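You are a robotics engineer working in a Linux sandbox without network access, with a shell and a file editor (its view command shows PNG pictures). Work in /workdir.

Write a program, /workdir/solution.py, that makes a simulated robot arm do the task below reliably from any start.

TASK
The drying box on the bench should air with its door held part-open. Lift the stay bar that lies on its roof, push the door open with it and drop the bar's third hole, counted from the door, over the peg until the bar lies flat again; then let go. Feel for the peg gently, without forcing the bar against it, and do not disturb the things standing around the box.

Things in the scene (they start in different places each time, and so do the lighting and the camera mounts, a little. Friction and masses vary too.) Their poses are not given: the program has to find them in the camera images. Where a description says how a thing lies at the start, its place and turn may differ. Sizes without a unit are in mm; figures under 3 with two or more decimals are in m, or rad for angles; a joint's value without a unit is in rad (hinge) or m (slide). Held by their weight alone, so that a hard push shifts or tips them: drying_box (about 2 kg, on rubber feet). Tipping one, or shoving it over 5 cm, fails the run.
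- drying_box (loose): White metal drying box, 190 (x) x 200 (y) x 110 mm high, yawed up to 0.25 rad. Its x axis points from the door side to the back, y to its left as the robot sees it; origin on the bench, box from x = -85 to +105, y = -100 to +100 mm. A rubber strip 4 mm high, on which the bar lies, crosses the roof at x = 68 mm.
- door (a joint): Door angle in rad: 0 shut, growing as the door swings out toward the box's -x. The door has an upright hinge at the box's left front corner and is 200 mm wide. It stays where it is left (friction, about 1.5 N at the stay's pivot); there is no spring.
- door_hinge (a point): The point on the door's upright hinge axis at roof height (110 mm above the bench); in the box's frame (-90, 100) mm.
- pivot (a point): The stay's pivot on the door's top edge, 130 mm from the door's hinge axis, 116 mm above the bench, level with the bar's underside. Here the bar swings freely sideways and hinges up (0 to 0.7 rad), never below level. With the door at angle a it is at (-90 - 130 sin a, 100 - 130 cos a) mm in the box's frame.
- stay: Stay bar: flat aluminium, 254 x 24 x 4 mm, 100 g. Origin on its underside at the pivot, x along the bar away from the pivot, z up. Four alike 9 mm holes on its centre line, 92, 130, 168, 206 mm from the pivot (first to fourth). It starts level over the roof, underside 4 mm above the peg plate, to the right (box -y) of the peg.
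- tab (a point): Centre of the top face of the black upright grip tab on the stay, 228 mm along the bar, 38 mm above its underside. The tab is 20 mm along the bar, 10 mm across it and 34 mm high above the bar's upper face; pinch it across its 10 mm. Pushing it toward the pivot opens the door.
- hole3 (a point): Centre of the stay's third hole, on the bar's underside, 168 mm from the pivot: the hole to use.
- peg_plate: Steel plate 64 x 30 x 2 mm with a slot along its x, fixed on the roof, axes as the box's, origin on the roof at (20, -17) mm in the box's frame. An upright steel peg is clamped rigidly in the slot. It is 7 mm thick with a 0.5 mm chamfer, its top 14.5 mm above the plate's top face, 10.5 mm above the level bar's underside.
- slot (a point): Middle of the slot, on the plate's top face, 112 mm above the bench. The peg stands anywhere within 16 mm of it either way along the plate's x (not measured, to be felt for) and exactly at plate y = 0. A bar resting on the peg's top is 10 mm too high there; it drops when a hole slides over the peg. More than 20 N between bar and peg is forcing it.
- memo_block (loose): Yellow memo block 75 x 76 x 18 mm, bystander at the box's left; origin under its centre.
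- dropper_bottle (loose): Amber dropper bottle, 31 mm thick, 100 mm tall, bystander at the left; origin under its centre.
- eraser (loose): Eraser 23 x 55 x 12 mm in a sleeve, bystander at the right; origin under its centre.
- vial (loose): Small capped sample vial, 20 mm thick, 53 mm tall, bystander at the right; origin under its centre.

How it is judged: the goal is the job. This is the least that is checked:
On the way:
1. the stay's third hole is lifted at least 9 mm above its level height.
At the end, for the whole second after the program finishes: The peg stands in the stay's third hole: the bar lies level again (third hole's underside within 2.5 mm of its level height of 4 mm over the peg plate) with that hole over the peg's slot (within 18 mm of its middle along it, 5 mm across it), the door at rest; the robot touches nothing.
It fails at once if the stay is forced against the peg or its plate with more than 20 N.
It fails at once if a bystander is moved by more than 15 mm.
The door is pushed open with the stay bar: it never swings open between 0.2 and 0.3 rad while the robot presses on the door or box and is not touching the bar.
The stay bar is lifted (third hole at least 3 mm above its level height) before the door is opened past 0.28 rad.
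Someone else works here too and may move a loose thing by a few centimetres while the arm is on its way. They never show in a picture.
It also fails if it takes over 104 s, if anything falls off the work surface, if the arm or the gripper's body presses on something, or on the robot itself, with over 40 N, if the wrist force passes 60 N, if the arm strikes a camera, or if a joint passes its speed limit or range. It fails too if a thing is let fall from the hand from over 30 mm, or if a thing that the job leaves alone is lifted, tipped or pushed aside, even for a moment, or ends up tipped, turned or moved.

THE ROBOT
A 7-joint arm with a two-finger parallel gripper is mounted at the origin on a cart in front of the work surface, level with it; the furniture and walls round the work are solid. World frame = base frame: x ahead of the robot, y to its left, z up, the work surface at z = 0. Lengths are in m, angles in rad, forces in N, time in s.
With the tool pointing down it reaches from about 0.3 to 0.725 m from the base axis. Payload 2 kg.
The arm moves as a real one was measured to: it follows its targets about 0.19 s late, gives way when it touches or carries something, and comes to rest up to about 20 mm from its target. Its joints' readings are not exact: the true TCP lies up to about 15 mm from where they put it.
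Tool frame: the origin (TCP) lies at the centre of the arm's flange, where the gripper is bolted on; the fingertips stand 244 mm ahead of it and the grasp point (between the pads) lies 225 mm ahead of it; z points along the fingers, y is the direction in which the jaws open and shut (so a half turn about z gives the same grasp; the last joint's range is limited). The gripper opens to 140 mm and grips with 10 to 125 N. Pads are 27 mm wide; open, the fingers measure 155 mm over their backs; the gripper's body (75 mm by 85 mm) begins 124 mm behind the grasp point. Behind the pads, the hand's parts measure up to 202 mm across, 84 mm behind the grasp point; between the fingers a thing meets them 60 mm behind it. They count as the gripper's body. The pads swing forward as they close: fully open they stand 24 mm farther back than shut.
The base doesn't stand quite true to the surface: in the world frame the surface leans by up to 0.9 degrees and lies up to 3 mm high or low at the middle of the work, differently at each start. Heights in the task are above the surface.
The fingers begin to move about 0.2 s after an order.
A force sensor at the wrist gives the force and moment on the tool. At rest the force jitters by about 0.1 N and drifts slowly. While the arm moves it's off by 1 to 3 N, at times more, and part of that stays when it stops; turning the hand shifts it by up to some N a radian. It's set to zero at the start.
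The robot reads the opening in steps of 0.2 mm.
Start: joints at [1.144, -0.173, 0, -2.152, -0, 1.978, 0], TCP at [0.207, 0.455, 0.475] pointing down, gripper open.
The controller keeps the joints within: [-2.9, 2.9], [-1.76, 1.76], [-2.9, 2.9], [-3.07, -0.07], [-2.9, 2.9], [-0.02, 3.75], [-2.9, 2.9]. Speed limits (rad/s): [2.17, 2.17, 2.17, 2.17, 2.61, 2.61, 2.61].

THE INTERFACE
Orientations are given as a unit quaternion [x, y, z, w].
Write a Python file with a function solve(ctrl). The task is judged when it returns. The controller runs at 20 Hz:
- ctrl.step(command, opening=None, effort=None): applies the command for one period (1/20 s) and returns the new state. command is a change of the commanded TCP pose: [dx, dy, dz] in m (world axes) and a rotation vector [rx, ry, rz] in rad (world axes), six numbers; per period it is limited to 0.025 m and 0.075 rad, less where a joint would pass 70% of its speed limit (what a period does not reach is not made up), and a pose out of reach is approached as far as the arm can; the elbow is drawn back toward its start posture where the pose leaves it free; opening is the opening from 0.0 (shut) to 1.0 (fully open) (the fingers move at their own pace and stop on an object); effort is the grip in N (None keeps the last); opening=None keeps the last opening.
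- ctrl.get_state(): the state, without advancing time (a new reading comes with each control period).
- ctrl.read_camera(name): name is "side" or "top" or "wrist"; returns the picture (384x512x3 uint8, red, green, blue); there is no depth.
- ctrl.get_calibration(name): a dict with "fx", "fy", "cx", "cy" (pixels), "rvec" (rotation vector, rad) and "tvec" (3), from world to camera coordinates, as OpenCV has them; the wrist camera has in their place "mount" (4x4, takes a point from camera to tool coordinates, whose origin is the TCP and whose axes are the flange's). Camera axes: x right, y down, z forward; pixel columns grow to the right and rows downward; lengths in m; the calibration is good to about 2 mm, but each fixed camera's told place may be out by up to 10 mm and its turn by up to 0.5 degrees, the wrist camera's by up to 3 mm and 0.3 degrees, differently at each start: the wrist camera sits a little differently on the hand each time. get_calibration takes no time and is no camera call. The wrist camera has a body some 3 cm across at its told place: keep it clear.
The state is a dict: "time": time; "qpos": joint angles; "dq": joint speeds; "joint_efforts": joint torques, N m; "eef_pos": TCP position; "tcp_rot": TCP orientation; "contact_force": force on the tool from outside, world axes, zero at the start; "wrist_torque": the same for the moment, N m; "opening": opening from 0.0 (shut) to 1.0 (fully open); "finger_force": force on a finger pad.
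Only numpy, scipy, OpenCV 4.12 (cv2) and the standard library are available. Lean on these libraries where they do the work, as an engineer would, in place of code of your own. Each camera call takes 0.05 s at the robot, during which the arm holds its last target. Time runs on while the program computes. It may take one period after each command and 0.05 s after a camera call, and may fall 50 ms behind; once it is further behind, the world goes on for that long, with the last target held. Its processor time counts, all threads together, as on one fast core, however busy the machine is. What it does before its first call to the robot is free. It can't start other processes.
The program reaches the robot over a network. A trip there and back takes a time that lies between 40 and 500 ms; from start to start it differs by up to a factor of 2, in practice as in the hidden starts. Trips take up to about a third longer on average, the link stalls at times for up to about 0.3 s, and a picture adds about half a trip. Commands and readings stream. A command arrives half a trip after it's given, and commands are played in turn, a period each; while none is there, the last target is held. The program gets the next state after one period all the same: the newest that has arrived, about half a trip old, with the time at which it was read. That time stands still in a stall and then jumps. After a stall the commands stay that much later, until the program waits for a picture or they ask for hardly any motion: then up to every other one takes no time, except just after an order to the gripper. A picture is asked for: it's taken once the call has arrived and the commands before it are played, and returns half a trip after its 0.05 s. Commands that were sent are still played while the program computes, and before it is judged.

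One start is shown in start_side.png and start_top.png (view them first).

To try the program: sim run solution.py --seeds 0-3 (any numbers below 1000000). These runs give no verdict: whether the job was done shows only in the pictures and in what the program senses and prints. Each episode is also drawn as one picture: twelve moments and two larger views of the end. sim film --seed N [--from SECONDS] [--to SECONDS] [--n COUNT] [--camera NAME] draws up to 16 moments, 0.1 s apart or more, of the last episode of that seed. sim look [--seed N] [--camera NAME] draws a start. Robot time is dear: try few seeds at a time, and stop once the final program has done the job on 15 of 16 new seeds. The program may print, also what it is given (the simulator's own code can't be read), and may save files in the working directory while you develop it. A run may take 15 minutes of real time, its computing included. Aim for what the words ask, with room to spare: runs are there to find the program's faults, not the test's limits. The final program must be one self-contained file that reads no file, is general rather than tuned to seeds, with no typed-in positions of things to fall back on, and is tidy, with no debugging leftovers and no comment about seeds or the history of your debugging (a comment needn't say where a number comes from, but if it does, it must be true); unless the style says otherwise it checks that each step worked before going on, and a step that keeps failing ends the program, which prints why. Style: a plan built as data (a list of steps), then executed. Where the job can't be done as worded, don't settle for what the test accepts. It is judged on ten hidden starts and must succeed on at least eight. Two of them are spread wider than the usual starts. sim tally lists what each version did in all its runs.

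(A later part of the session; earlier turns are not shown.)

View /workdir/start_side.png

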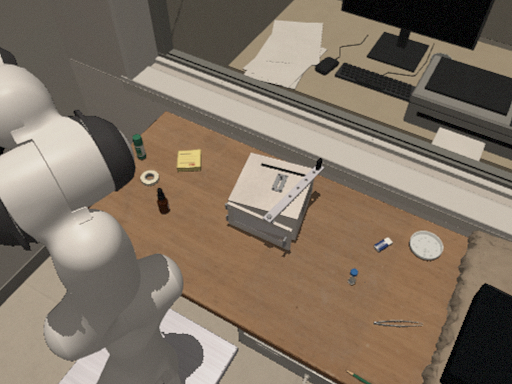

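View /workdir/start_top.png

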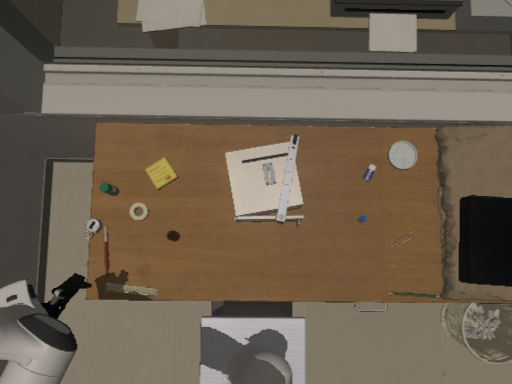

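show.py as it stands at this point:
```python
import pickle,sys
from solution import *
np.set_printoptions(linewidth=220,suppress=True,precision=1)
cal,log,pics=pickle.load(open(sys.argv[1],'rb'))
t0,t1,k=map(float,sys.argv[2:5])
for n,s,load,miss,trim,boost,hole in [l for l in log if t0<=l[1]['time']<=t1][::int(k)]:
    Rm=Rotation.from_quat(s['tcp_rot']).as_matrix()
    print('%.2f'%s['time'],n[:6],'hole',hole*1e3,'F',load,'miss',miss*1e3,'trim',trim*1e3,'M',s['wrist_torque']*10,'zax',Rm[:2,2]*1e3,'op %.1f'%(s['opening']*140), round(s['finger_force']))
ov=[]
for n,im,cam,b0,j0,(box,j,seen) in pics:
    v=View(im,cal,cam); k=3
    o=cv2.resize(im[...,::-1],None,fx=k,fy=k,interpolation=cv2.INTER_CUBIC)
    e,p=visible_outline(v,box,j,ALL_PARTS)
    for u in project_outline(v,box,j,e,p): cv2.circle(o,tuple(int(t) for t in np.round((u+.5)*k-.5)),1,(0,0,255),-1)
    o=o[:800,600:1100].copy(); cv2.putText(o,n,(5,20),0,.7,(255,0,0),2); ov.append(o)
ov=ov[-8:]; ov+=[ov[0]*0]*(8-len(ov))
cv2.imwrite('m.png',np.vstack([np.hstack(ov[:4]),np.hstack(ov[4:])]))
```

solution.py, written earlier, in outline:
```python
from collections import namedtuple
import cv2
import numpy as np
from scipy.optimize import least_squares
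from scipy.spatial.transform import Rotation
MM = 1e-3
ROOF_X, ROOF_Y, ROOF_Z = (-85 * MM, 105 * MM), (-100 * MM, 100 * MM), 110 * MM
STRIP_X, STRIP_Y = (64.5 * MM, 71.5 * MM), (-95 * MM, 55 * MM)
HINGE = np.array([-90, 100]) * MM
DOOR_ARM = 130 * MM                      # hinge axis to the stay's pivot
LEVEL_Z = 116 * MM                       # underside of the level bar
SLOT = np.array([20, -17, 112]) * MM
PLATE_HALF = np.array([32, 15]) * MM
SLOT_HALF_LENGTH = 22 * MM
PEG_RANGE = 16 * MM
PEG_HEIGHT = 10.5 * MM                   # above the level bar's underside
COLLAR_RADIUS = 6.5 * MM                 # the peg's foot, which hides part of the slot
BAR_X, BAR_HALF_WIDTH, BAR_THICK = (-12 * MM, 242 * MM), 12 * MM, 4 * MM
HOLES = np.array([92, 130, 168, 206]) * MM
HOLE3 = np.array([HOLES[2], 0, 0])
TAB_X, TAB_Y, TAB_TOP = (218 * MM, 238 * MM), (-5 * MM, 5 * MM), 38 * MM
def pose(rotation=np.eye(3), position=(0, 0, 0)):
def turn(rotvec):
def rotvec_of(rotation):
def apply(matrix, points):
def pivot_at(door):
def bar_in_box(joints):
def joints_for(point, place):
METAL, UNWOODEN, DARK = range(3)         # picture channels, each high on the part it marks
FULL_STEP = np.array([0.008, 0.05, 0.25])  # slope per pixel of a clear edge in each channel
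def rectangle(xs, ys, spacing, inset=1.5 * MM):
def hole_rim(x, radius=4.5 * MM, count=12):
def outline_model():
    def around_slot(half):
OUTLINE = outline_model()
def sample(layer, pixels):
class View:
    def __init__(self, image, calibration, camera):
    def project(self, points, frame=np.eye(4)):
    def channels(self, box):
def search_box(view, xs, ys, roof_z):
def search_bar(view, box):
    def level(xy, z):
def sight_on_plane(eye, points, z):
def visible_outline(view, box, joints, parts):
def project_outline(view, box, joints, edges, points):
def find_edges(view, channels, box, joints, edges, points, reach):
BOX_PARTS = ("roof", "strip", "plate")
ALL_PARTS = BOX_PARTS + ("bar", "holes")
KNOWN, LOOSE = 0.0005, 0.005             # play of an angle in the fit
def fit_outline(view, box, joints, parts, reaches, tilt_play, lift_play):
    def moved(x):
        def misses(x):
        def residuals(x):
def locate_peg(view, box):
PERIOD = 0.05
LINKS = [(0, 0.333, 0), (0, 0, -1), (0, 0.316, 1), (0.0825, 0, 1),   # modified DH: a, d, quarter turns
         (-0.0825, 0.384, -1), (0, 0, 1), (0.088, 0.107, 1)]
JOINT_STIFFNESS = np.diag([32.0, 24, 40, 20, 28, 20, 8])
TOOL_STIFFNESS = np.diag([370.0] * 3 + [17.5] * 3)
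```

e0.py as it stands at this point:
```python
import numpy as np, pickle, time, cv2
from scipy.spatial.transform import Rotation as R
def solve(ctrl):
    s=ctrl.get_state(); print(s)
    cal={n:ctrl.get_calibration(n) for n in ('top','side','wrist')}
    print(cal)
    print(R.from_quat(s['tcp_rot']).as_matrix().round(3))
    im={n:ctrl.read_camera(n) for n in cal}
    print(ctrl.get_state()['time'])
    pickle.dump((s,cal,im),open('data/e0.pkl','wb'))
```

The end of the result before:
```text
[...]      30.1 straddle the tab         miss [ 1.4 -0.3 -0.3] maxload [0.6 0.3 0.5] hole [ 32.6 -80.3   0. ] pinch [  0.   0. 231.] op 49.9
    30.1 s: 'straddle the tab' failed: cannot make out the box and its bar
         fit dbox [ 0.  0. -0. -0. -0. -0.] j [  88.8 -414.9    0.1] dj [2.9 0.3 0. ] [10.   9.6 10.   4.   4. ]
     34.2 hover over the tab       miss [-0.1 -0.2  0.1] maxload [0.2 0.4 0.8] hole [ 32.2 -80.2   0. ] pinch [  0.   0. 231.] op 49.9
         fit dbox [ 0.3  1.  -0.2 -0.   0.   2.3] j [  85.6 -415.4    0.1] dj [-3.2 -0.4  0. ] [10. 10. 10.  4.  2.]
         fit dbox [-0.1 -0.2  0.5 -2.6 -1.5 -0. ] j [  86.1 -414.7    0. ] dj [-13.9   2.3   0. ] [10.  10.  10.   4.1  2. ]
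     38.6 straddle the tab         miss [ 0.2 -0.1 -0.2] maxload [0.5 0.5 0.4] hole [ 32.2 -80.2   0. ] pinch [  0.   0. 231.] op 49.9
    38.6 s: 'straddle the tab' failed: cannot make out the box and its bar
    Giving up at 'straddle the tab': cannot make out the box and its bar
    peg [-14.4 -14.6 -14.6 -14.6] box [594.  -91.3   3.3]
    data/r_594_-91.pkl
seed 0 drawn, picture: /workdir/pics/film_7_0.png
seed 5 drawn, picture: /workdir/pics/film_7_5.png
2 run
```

```bash
cd /workdir; python3 show.py data/r_583_-23.pkl 27 49 8; cp m.png m2.png; python3 - <<'E'
import pickle
from solution import *
cal,log,pics=pickle.load(open('data/r_594_-91.pkl','rb'))
o=[]
for i in (0,3,4):
    n,im,cam,b0,j0,r=pics[i]; v=View(im,cal,cam); print(im[20,200:300:10])
    g=lambda x:np.dstack([np.clip(x,0,255).astype(np.uint8)]*3)
    o.append(cv2.resize(np.hstack([im[:260,150:450,::-1],g(128+v.magenta*3000)[:260,150:450],g(128+v.warm*800)[:260,150:450]]),None,fx=2,fy=2))
cv2.imwrite('m.png',np.vstack(o))
E
```

View /workdir/m.png

View /workdir/m2.png

```text
27.16 swing  hole [13.3  0.6 22. ] F [-1.1  2.3 -0.6] miss [ 3.4 -1.3  1.4] trim [-3.5  1.1  2.7] M [ 3.   5.1 -1.5] zax [144.1 -36. ] op 9.3 14
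27.52 swing  hole [13.3  1.2 22. ] F [-0.9  2.5 -0.7] miss [ 3.2 -2.   1.4] trim [-3.   0.7  3. ] M [ 3.2  4.9 -1.6] zax [144.2 -35.5] op 9.3 14
27.93 swing  hole [13.3  0.8 21.9] F [-1.1  2.7 -0.6] miss [ 3.3 -1.5  1.5] trim [-1.5 -0.1  3.6] M [ 4.1  5.2 -1.7] zax [143.9 -35.9] op 9.3 15
28.32 swing  hole [13.4  0.1 21.7] F [-1.5  3.  -0.7] miss [ 3.4 -0.5  1.8] trim [-0.1 -0.5  4.3] M [ 4.9  6.4 -2. ] zax [141.4 -36.5] op 9.3 15
28.75 swing  hole [13.6 -0.  21.5] F [-1.9  3.1 -1. ] miss [ 3.2 -0.4  2.1] trim [ 1.4 -0.7  5.1] M [ 5.1  7.4 -2. ] zax [138.  -37.4] op 9.3 15
29.12 swing  hole [14.3  0.2 21.6] F [-2.1  3.1 -1.2] miss [ 2.4 -0.6  1.9] trim [ 2.7 -0.9  6. ] M [ 5.   7.7 -1.8] zax [136.8 -38.4] op 9.3 15
29.50 swing  hole [15.7 -0.1 21.9] F [-2.3  3.  -1.5] miss [ 1.2 -0.1  1.4] trim [ 2.8 -1.   6.1] M [ 4.6  7.6 -1.6] zax [136.4 -39.3] op 9.3 14
29.93 swing  hole [16.9 -0.4 22.2] F [-2.3  3.  -1.9] miss [0.2 0.6 1.1] trim [ 2.8 -1.   6.1] M [ 4.4  7.3 -1.5] zax [136.4 -39.8] op 9.3 14
30.80 rest t hole [16.1 -2.  21.9] F [ 0. -0. -0.] miss [0.1 0.7 0.9] trim [ 2.8 -1.   6.1] M [ 4.2  7.4 -1.3] zax [136.3 -40.1] op 9.3 14
31.19 rest t hole [16.1 -1.9 21.9] F [ 0.2 -0.1  0.1] miss [ 0.4  1.1 -3.3] trim [ 2.8 -1.   6.1] M [ 4.   6.8 -1.4] zax [136.2 -41. ] op 9.3 14
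31.59 rest t hole [16.2 -1.8 19.8] F [ 0.8 -0.4  1.2] miss [-0.1  1.9 -6.8] trim [ 2.8 -1.   6.1] M [ 3.7  5.5 -1.3] zax [132.  -41.3] op 9.3 14
31.99 rest t hole [16.6 -1.2 15.3] F [ 1.2 -1.1  1. ] miss [-1.6  1.7 -3.2] trim [ 2.8 -1.   6.1] M [-0.2  3.8  0.5] zax [100.1 -34.6] op 9.3 14
32.40 rest t hole [16.8 -1.2 13.4] F [ 0.7 -1.5  0.6] miss [-2.1  1.9 -0.6] trim [ 2.8 -1.   6.1] M [-0.4  4.3  0.8] zax [ 88.3 -32.4] op 9.3 14
32.77 rest t hole [16.8 -1.2 13.4] F [ 0.3 -1.4  0.9] miss [-2.1  2.  -0.6] trim [ 2.5 -0.6  6. ] M [0.2 5.3 0.8] zax [ 88.  -32.7] op 9.3 14
33.20 rest t hole [16.8 -1.2 13.4] F [ 0.3 -1.5  0.9] miss [-2.1  1.9 -0.6] trim [1.6 0.2 5.8] M [-0.2  5.   0.8] zax [ 88.  -33.2] op 9.3 14
33.59 rest t hole [16.7 -1.1 13.4] F [ 0.6 -1.6  1. ] miss [-2.1  1.7 -0.6] trim [0.6 1.  5.5] M [-1.   4.   0.9] zax [ 88.  -33.5] op 9.3 14
34.00 rest t hole [16.7 -0.8 13.4] F [ 1.1 -2.   1.1] miss [-2.2  1.3 -0.6] trim [-0.3  1.7  5.3] M [-1.7  2.3  1.1] zax [ 88.  -33.6] op 9.3 14
34.39 rest t hole [16.6 -0.6 13.4] F [ 1.5 -2.1  1. ] miss [-2.2  1.1 -0.6] trim [-1.3  2.3  5. ] M [-2.1  0.8  1.3] zax [ 88.1 -33.7] op 9.3 14
34.78 rest t hole [16.6 -0.5 13.4] F [ 2.  -2.2  1.2] miss [-2.2  0.9 -0.6] trim [-2.2  2.7  4.8] M [-2.4 -0.1  1.3] zax [ 89.8 -33.9] op 9.3 14
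35.20 rest t hole [16.4 -0.4 13.5] F [ 2.3 -2.2  1.2] miss [-1.8  0.8 -0.1] trim [-3.2  3.1  4.5] M [-2.4 -0.7  1.3] zax [ 91.6 -34. ] op 9.3 14
35.54 rest t hole [15.7 -0.2 13.5] F [ 2.3 -2.4  1.2] miss [-1.5  0.5 -0. ] trim [-3.9  3.4  4.5] M [-2.2 -0.4  1.1] zax [ 92. -34.] op 9.3 14
35.99 rest t hole [14.3  0.1 13.3] F [ 2.3 -2.2  1.6] miss [-0.2 -0.1  0.1] trim [-4.4  3.5  4.5] M [-1.5 -0.5  0.6] zax [ 94.1 -34. ] op 9.3 14
36.37 rest t hole [14.   0.1 13.2] F [ 2.6 -2.   2. ] miss [ 0.2 -0.2 -0. ] trim [-4.3  3.4  4.5] M [-1.2 -0.8  0.5] zax [ 93.9 -34. ] op 9.3 14
36.79 rest t hole [14.   0.1 13.2] F [ 2.5 -1.8  2. ] miss [ 0.1 -0.1  0. ] trim [-4.3  3.4  4.5] M [-0.8 -0.6  0.5] zax [ 93.9 -34. ] op 9.3 14
37.17 rest t hole [14.   0.1 13.2] F [ 2.5 -1.9  2. ] miss [ 0.2 -0.1  0. ] trim [-4.2  3.3  4.5] M [-0.7 -0.5  0.4] zax [ 93.9 -34. ] op 9.3 14
37.60 rest t hole [14.   0.  13.2] F [ 2.4 -1.9  1.9] miss [ 0.2 -0.1  0. ] trim [-4.1  3.3  4.5] M [-0.6 -0.5  0.5] zax [ 93.9 -34. ] op 9.3 14
37.98 rest t hole [14.   0.  13.2] F [ 2.4 -1.9  2.1] miss [ 0.2 -0.   0. ] trim [-4.1  3.3  4.5] M [-0.5 -0.5  0.4] zax [ 93.9 -34. ] op 9.3 14
38.40 rest t hole [14.   0.  13.2] F [ 2.4 -1.9  2.1] miss [ 0.2 -0.  -0. ] trim [-4.   3.2  4.5] M [-0.4 -0.4  0.4] zax [ 93.9 -34. ] op 9.3 14
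38.78 rest t hole [14.   0.  13.2] F [ 2.5 -1.9  2. ] miss [ 0.2 -0.   0. ] trim [-3.9  3.2  4.5] M [-0.4 -0.4  0.5] zax [ 93.9 -34. ] op 9.3 14
39.17 rest t hole [14.  -0.  13.2] F [ 2.4 -1.7  2. ] miss [ 0.2 -0.   0. ] trim [-3.9  3.2  4.5] M [-0.4 -0.4  0.4] zax [ 93.9 -34. ] op 9.3 14
39.60 rest t hole [14.  -0.  13.2] F [ 2.4 -1.8  2. ] miss [ 0.2 -0.   0. ] trim [-3.8  3.2  4.5] M [-0.3 -0.3  0.4] zax [ 93.9 -34. ] op 9.3 14
39.99 rest t hole [14.  -0.  13.2] F [ 2.5 -1.7  1.9] miss [0.2 0.  0. ] trim [-3.7  3.2  4.5] M [-0.3 -0.3  0.4] zax [ 93.9 -34.1] op 9.3 14
40.38 rest t hole [14.  -0.  13.2] F [ 2.4 -1.8  2. ] miss [0.2 0.  0. ] trim [-3.6  3.2  4.5] M [-0.3 -0.3  0.4] zax [ 93.9 -34. ] op 9.3 14
40.77 rest t hole [14.  -0.  13.2] F [ 2.5 -1.7  2.2] miss [0.2 0.  0. ] trim [-3.6  3.2  4.5] M [-0.3 -0.5  0.4] zax [ 93.8 -34. ] op 9.3 14
41.19 rest t hole [14.  -0.  13.2] F [ 2.5 -1.6  2.3] miss [ 0.2  0.  -0. ] trim [-3.5  3.2  4.5] M [-0.3 -0.6  0.5] zax [ 93.8 -34.1] op 9.3 14
41.60 rest t hole [14.  -0.  13.1] F [ 2.6 -1.6  2.4] miss [ 0.2  0.  -0. ] trim [-3.4  3.2  4.5] M [-0.3 -0.9  0.3] zax [ 93.8 -34.1] op 9.3 14
42.00 rest t hole [14.  -0.  13.1] F [ 2.5 -1.5  2.6] miss [0.2 0.  0. ] trim [-3.3  3.2  4.5] M [-0.3 -0.8  0.5] zax [ 93.7 -34. ] op 9.3 14
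42.37 rest t hole [14.  -0.  13.1] F [ 2.6 -1.6  2.5] miss [ 0.2  0.  -0. ] trim [-3.2  3.2  4.5] M [-0.3 -0.9  0.4] zax [ 93.7 -34.1] op 9.3 14
42.79 rest t hole [13.9 -0.  13.1] F [ 2.6 -1.7  2.5] miss [ 0.2 -0.   0. ] trim [-3.1  3.2  4.5] M [-0.3 -1.   0.5] zax [ 93.7 -34. ] op 9.3 14
43.18 rest t hole [13.9 -0.  13.1] F [ 2.6 -1.6  2.5] miss [ 0.2 -0.   0. ] trim [-3.   3.2  4.5] M [-0.2 -1.   0.4] zax [ 93.7 -34. ] op 9.3 14
43.88 feel f hole [14.5 -0.2 12.9] F [ 2.6 -1.6  2.6] miss [-0.7  0.4 -0. ] trim [-3.   3.3  4.5] M [-0.2 -0.9  0.4] zax [ 93.7 -34.1] op 9.3 14
44.31 feel f hole [14.4 -0.1 12.9] F [ 2.7 -1.9  2.7] miss [-1.9  0.4  0. ] trim [-3.   3.3  4.5] M [-1.4 -1.7  0.4] zax [ 93.6 -34.5] op 9.3 14
44.72 feel f hole [14.4 -0.1 12.8] F [ 2.3 -2.   3.9] miss [-1.9  0.4 -0. ] trim [-3.   3.3  4.5] M [-1.6 -0.3  0.3] zax [ 96.7 -34.9] op 9.3 14
45.10 feel f hole [14.3 -0.1 12.8] F [ 2.9 -2.1  3.4] miss [-1.9  0.3 -0. ] trim [-3.1  3.2  4.5] M [-1.6 -2.1  0.1] zax [ 99.9 -35.1] op 9.3 14
45.48 feel f hole [12.8  0.4 12.8] F [ 2.9 -1.9  2.7] miss [-1.9 -0.2  0. ] trim [-3.1  3.   4.5] M [-0.7 -2.3 -0.2] zax [ 99.6 -35. ] op 9.3 14
45.92 feel f hole [ 9.7  0.7 11.5] F [ 3.1 -1.1  1.8] miss [-1.9 -0.7  0.4] trim [-3.2  2.6  4.5] M [ 2.  -2.4 -1.4] zax [ 95.7 -34.2] op 9.3 14
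46.27 seat t hole [ 8.8  0.8 11.3] F [ 3.1 -1.   1.5] miss [-0.4 -1.  -1.4] trim [-3.2  2.6  4.5] M [ 1.9 -1.8 -1.4] zax [ 95.5 -32.9] op 9.3 14
46.67 seat t hole [ 8.7  0.4 11.9] F [ 2.8 -0.9  1. ] miss [ 1.5 -0.9 -7. ] trim [-3.2  2.6  4.5] M [ 1.8 -3.1 -1.5] zax [ 93.6 -31.9] op 9.3 14
47.10 seat t hole [8.9 0.6 7.9] F [ 2.4 -0.8  0.5] miss [ 1.7 -1.2 -6.1] trim [-3.2  2.6  4.5] M [ 0.4 -2.  -0.7] zax [ 69.7 -28.1] op 9.3 14
47.52 seat t hole [9.  0.8 3.7] F [ 2.  -1.5  0.5] miss [ 1.1 -1.2 -1.7] trim [-3.2  2.6  4.5] M [-1.2 -1.2  0.1] zax [ 45.4 -21.2] op 9.3 14
47.92 seat t hole [9.  0.8 2. ] F [ 1.7 -1.6  0.3] miss [ 0.8 -1.1  0.7] trim [-3.2  2.6  4.5] M [-0.6 -0.4  0.1] zax [ 35.6 -20.2] op 9.3 14
48.29 let go hole [0. 0. 0.] F [ 1.6 -1.5  0.4] miss [ 0.7 -1.1  0.7] trim [-3.2  2.6  4.5] M [-0.6 -0.2  0.1] zax [ 35.5 -20.2] op 9.3 14
48.72 let go hole [0. 0. 0.] F [ 1.2 -1.3  0.9] miss [ 0.7 -1.1  0.5] trim [-3.2  2.6  4.5] M [-0.4  0.8 -0.2] zax [ 35.2 -20.2] op 49.9 0
[[158 126  92]
 [140 134 135]
 [159 126  91]
 [157 124  90]
 [157 125  90]
 [144 115  83]
 [144 115  84]
 [149 119  86]
 [151 121  88]
 [164 130  93]]
[[189 149 108]
 [188 148 107]
 [172 137 100]
 [171 136  99]
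 [224 231 236]
 [224 232 234]
 [224 232 234]
 [221 229 231]
 [223 230 231]
 [224 232 233]]
[[199 157 111]
 [185 145 104]
 [183 145 106]
 [178 141 104]
 [235 241 243]
 [235 241 244]
 [235 241 241]
 [232 238 239]
 [235 241 242]
 [235 241 241]]
```

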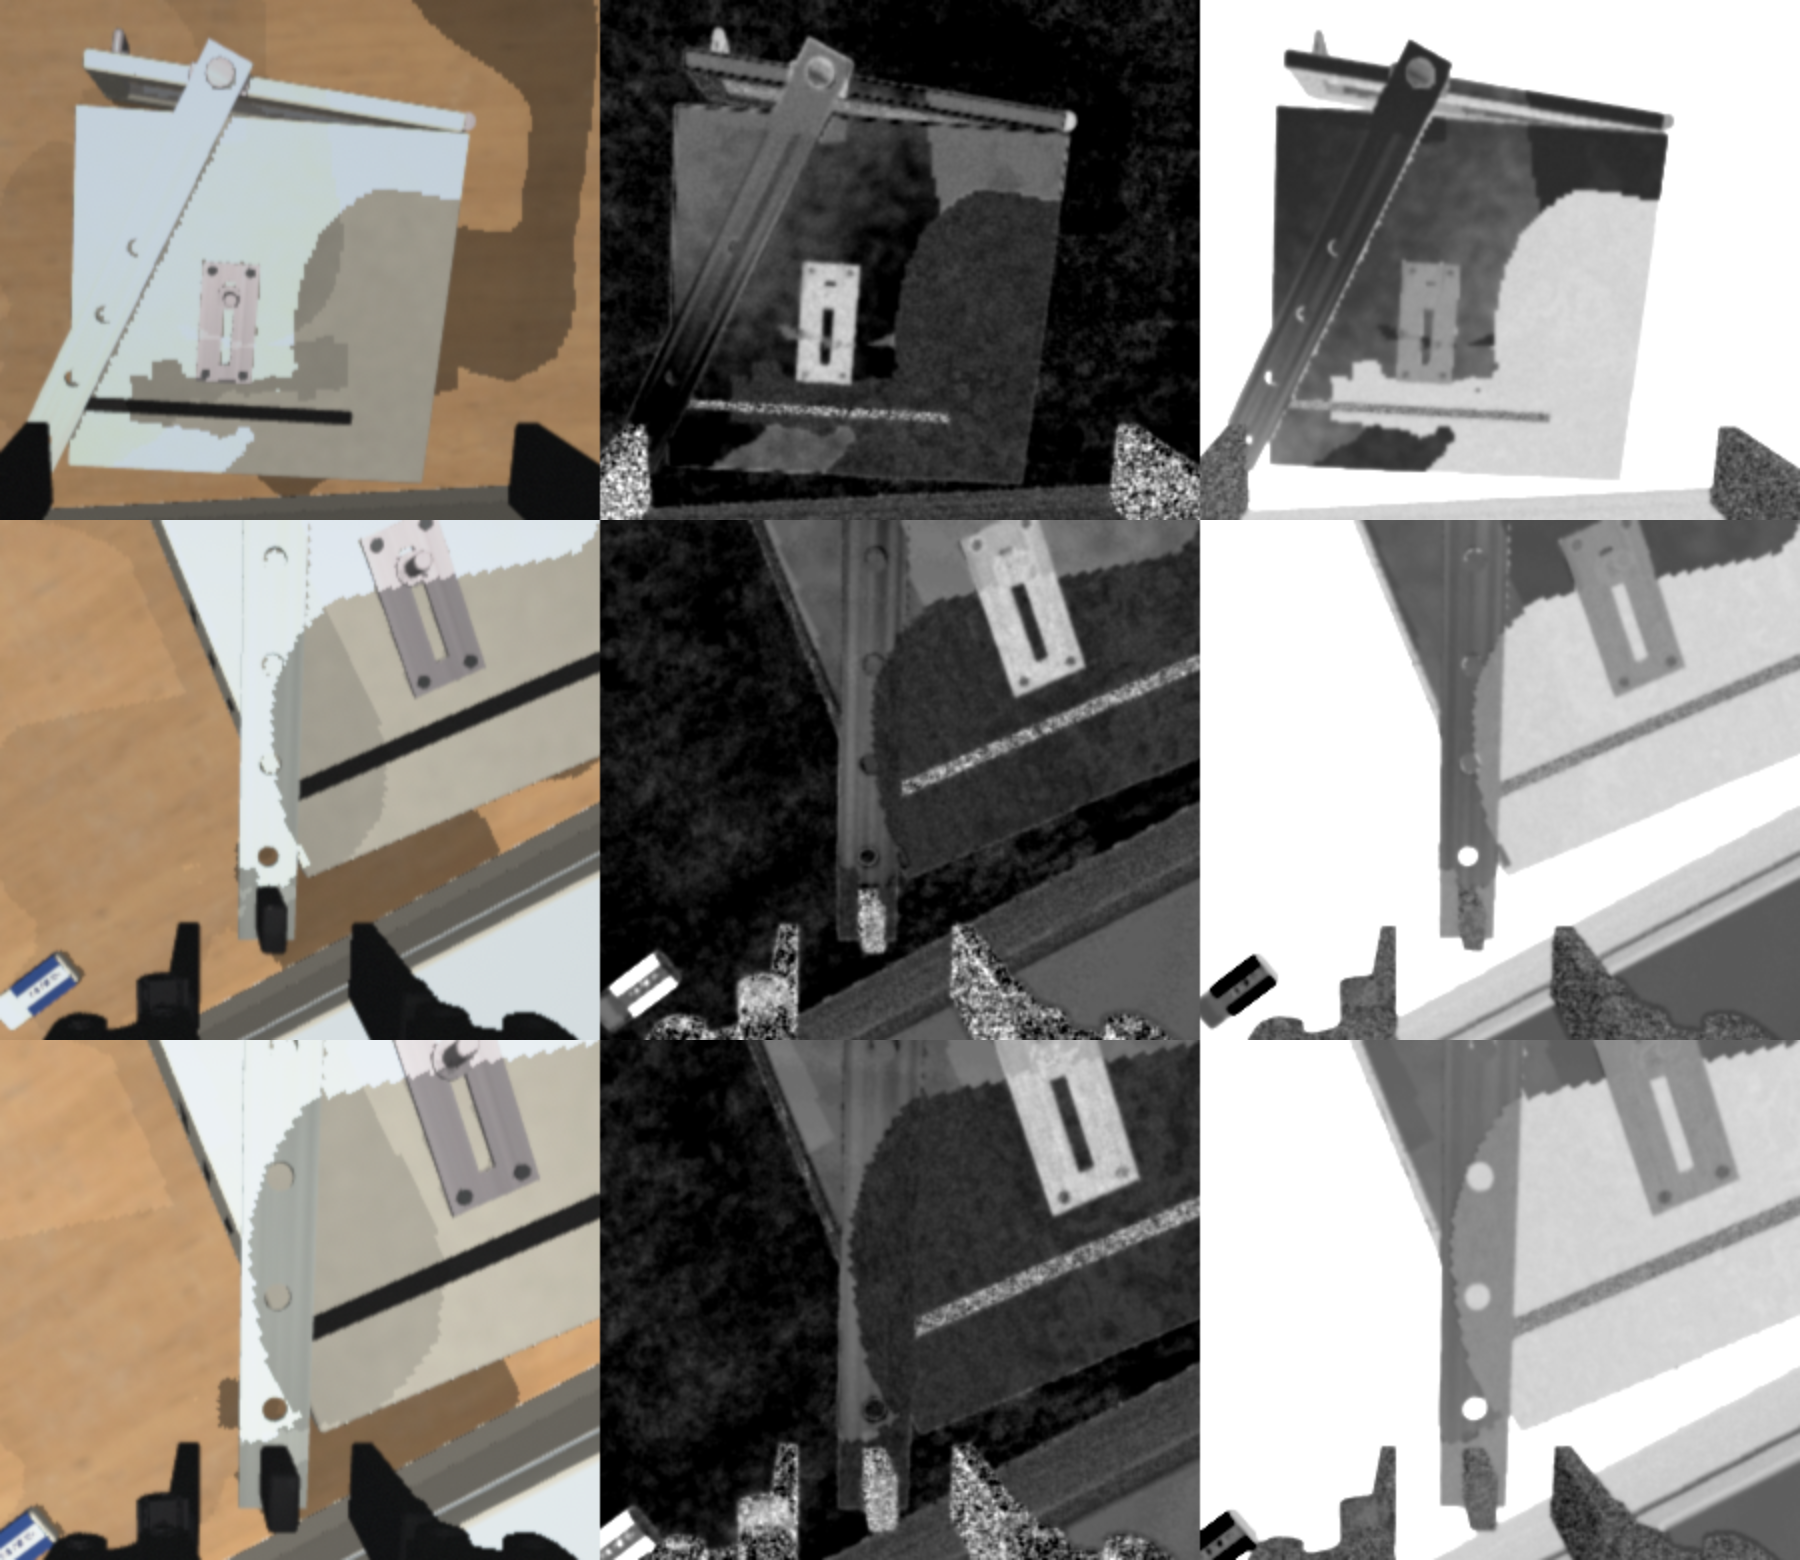

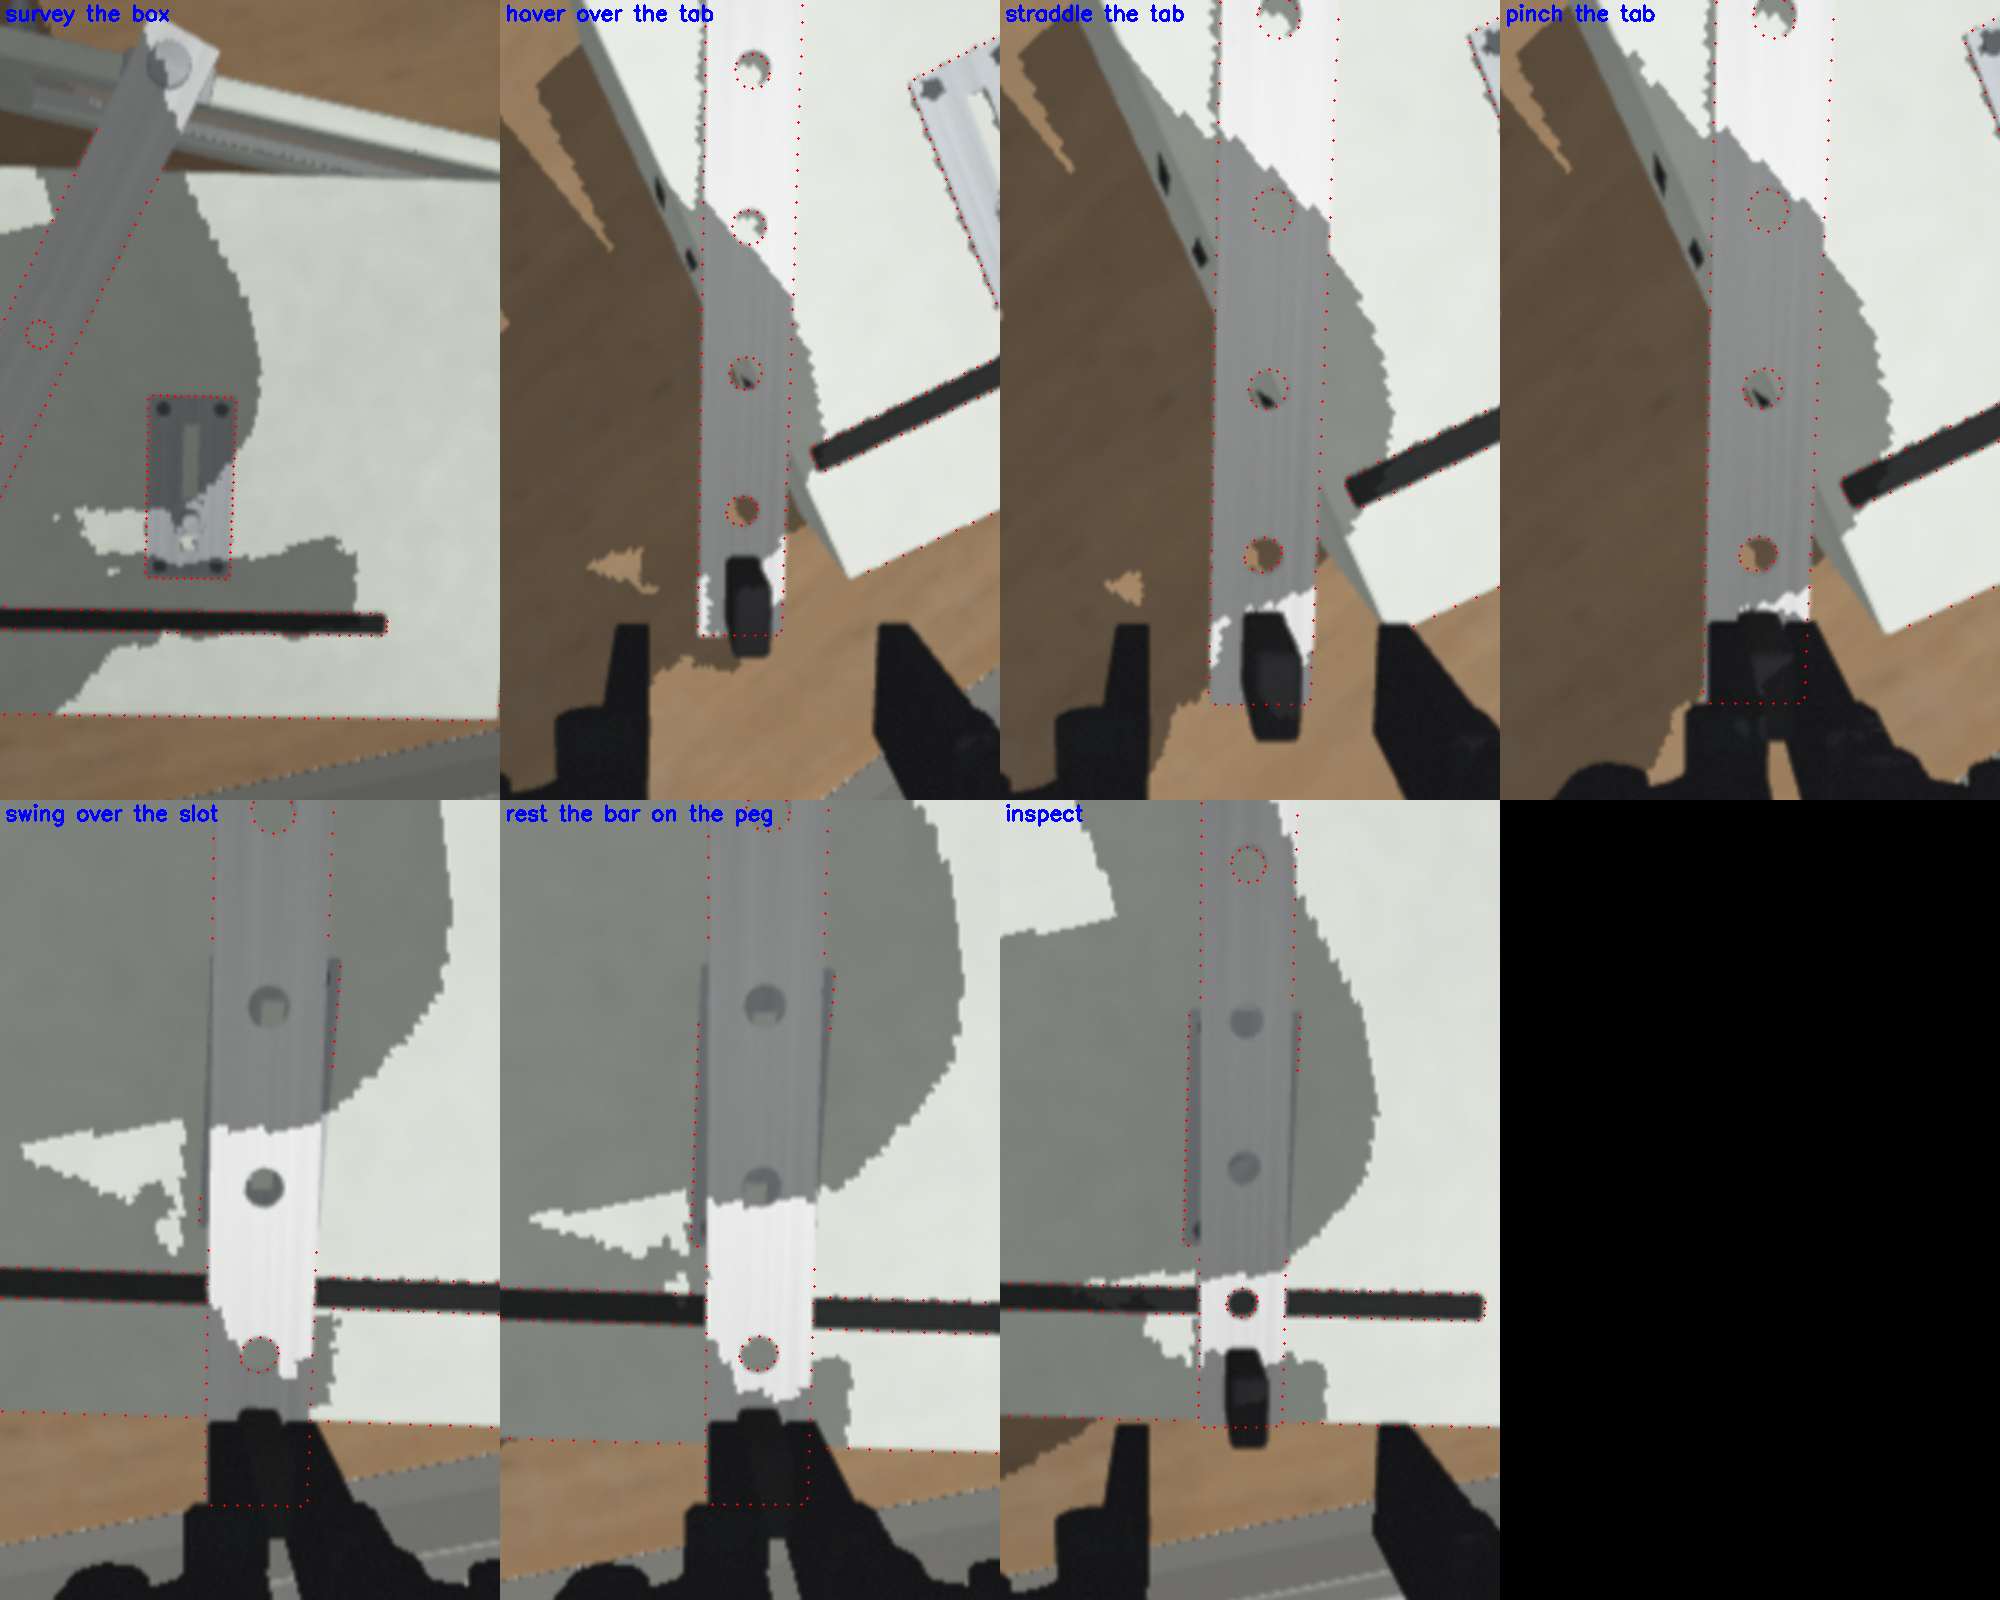

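```bash
cd /workdir; mkdir -p tops; for s in $(seq 0 35); do p=$(sim look --seed $s --camera top | awk '{print $2}'); mv $p tops/$s.png; done; cat > t6.py <<'E'
import pickle
from solution import *
np.set_printoptions(linewidth=220,suppress=True,precision=3)
c=pickle.load(open('data/e0.pkl','rb'))[1]['top']; o=[]
for s in range(36):
    im=cv2.imread(f'tops/{s}.png')[...,::-1]; v=View(im,c,np.linalg.inv(pose(turn(c['rvec']),c['tvec'])))
    sc,box=search_box(v,(.35,.75),(-.38,.38),ROOF_Z); print(s,round(sc,2),box[:2,3],rotvec_of(box[:3,:3])[2].round(2),end=' | ' if s%3<2 else '\n')
    x,y=v.project(SLOT[None],box)[0].astype(int); t=cv2.resize(im[y-45:y+65,x-55:x+55,::-1],(250,250),interpolation=cv2.INTER_CUBIC)
    h=cv2.cvtColor(t,cv2.COLOR_BGR2HSV); h[...,1]=np.clip(h[...,1]*3.,0,255); t=cv2.cvtColor(h,cv2.COLOR_HSV2BGR)
    cv2.putText(t,str(s),(3,18),0,.6,(255,255,255),2); o.append(t)
cv2.imwrite('m.png',np.vstack([np.hstack(o[i:i+6]) for i in range(0,36,6)]))
E
python3 t6.py
```

View /workdir/m.png

```text
0 0.82 [ 0.578 -0.014] -0.24 | 1 0.78 [0.578 0.19 ] 0.24 | 2 0.76 [0.62  0.016] -0.18
3 0.84 [0.575 0.01 ] 0.06 | 4 0.79 [0.572 0.124] -0.18 | 5 0.84 [ 0.599 -0.062] -0.09
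6 0.84 [0.557 0.094] -0.09 | 7 0.83 [0.587 0.094] -0.12 | 8 0.83 [0.545 0.019] 0.15
9 0.84 [0.572 0.055] 0.12 | 10 0.84 [ 0.593 -0.056] -0.15 | 11 0.83 [0.566 0.088] -0.24
12 0.83 [0.584 0.01 ] -0.18 | 13 0.82 [0.584 0.106] -0.09 | 14 0.78 [0.584 0.028] 0.21
15 0.82 [ 0.569 -0.014] -0.21 | 16 0.83 [ 0.575 -0.044] -0.09 | 17 0.83 [ 0.575 -0.107] -0.06
18 0.78 [0.554 0.04 ] -0.21 | 19 0.82 [ 0.539 -0.014] -0.21 | 20 0.83 [0.551 0.058] 0.03
21 0.84 [0.545 0.007] -0.24 | 22 0.8 [ 0.527 -0.068] 0.06 | 23 0.81 [0.584 0.103] -0.21
24 0.82 [ 0.581 -0.083] 0.0 | 25 0.81 [ 0.581 -0.044] -0.09 | 26 0.81 [ 0.557 -0.038] 0.12
27 0.81 [ 0.569 -0.125] -0.12 | 28 0.79 [ 0.599 -0.002] -0.21 | 29 0.85 [ 0.518 -0.062] -0.12
30 0.82 [0.608 0.082] 0.0 | 31 0.84 [ 0.548 -0.026] 0.0 | 32 0.82 [ 0.53  -0.083] -0.09
33 0.79 [ 0.581 -0.053] -0.12 | 34 0.79 [0.521 0.169] 0.12 | 35 0.87 [0.521 0.052] 0.21
```

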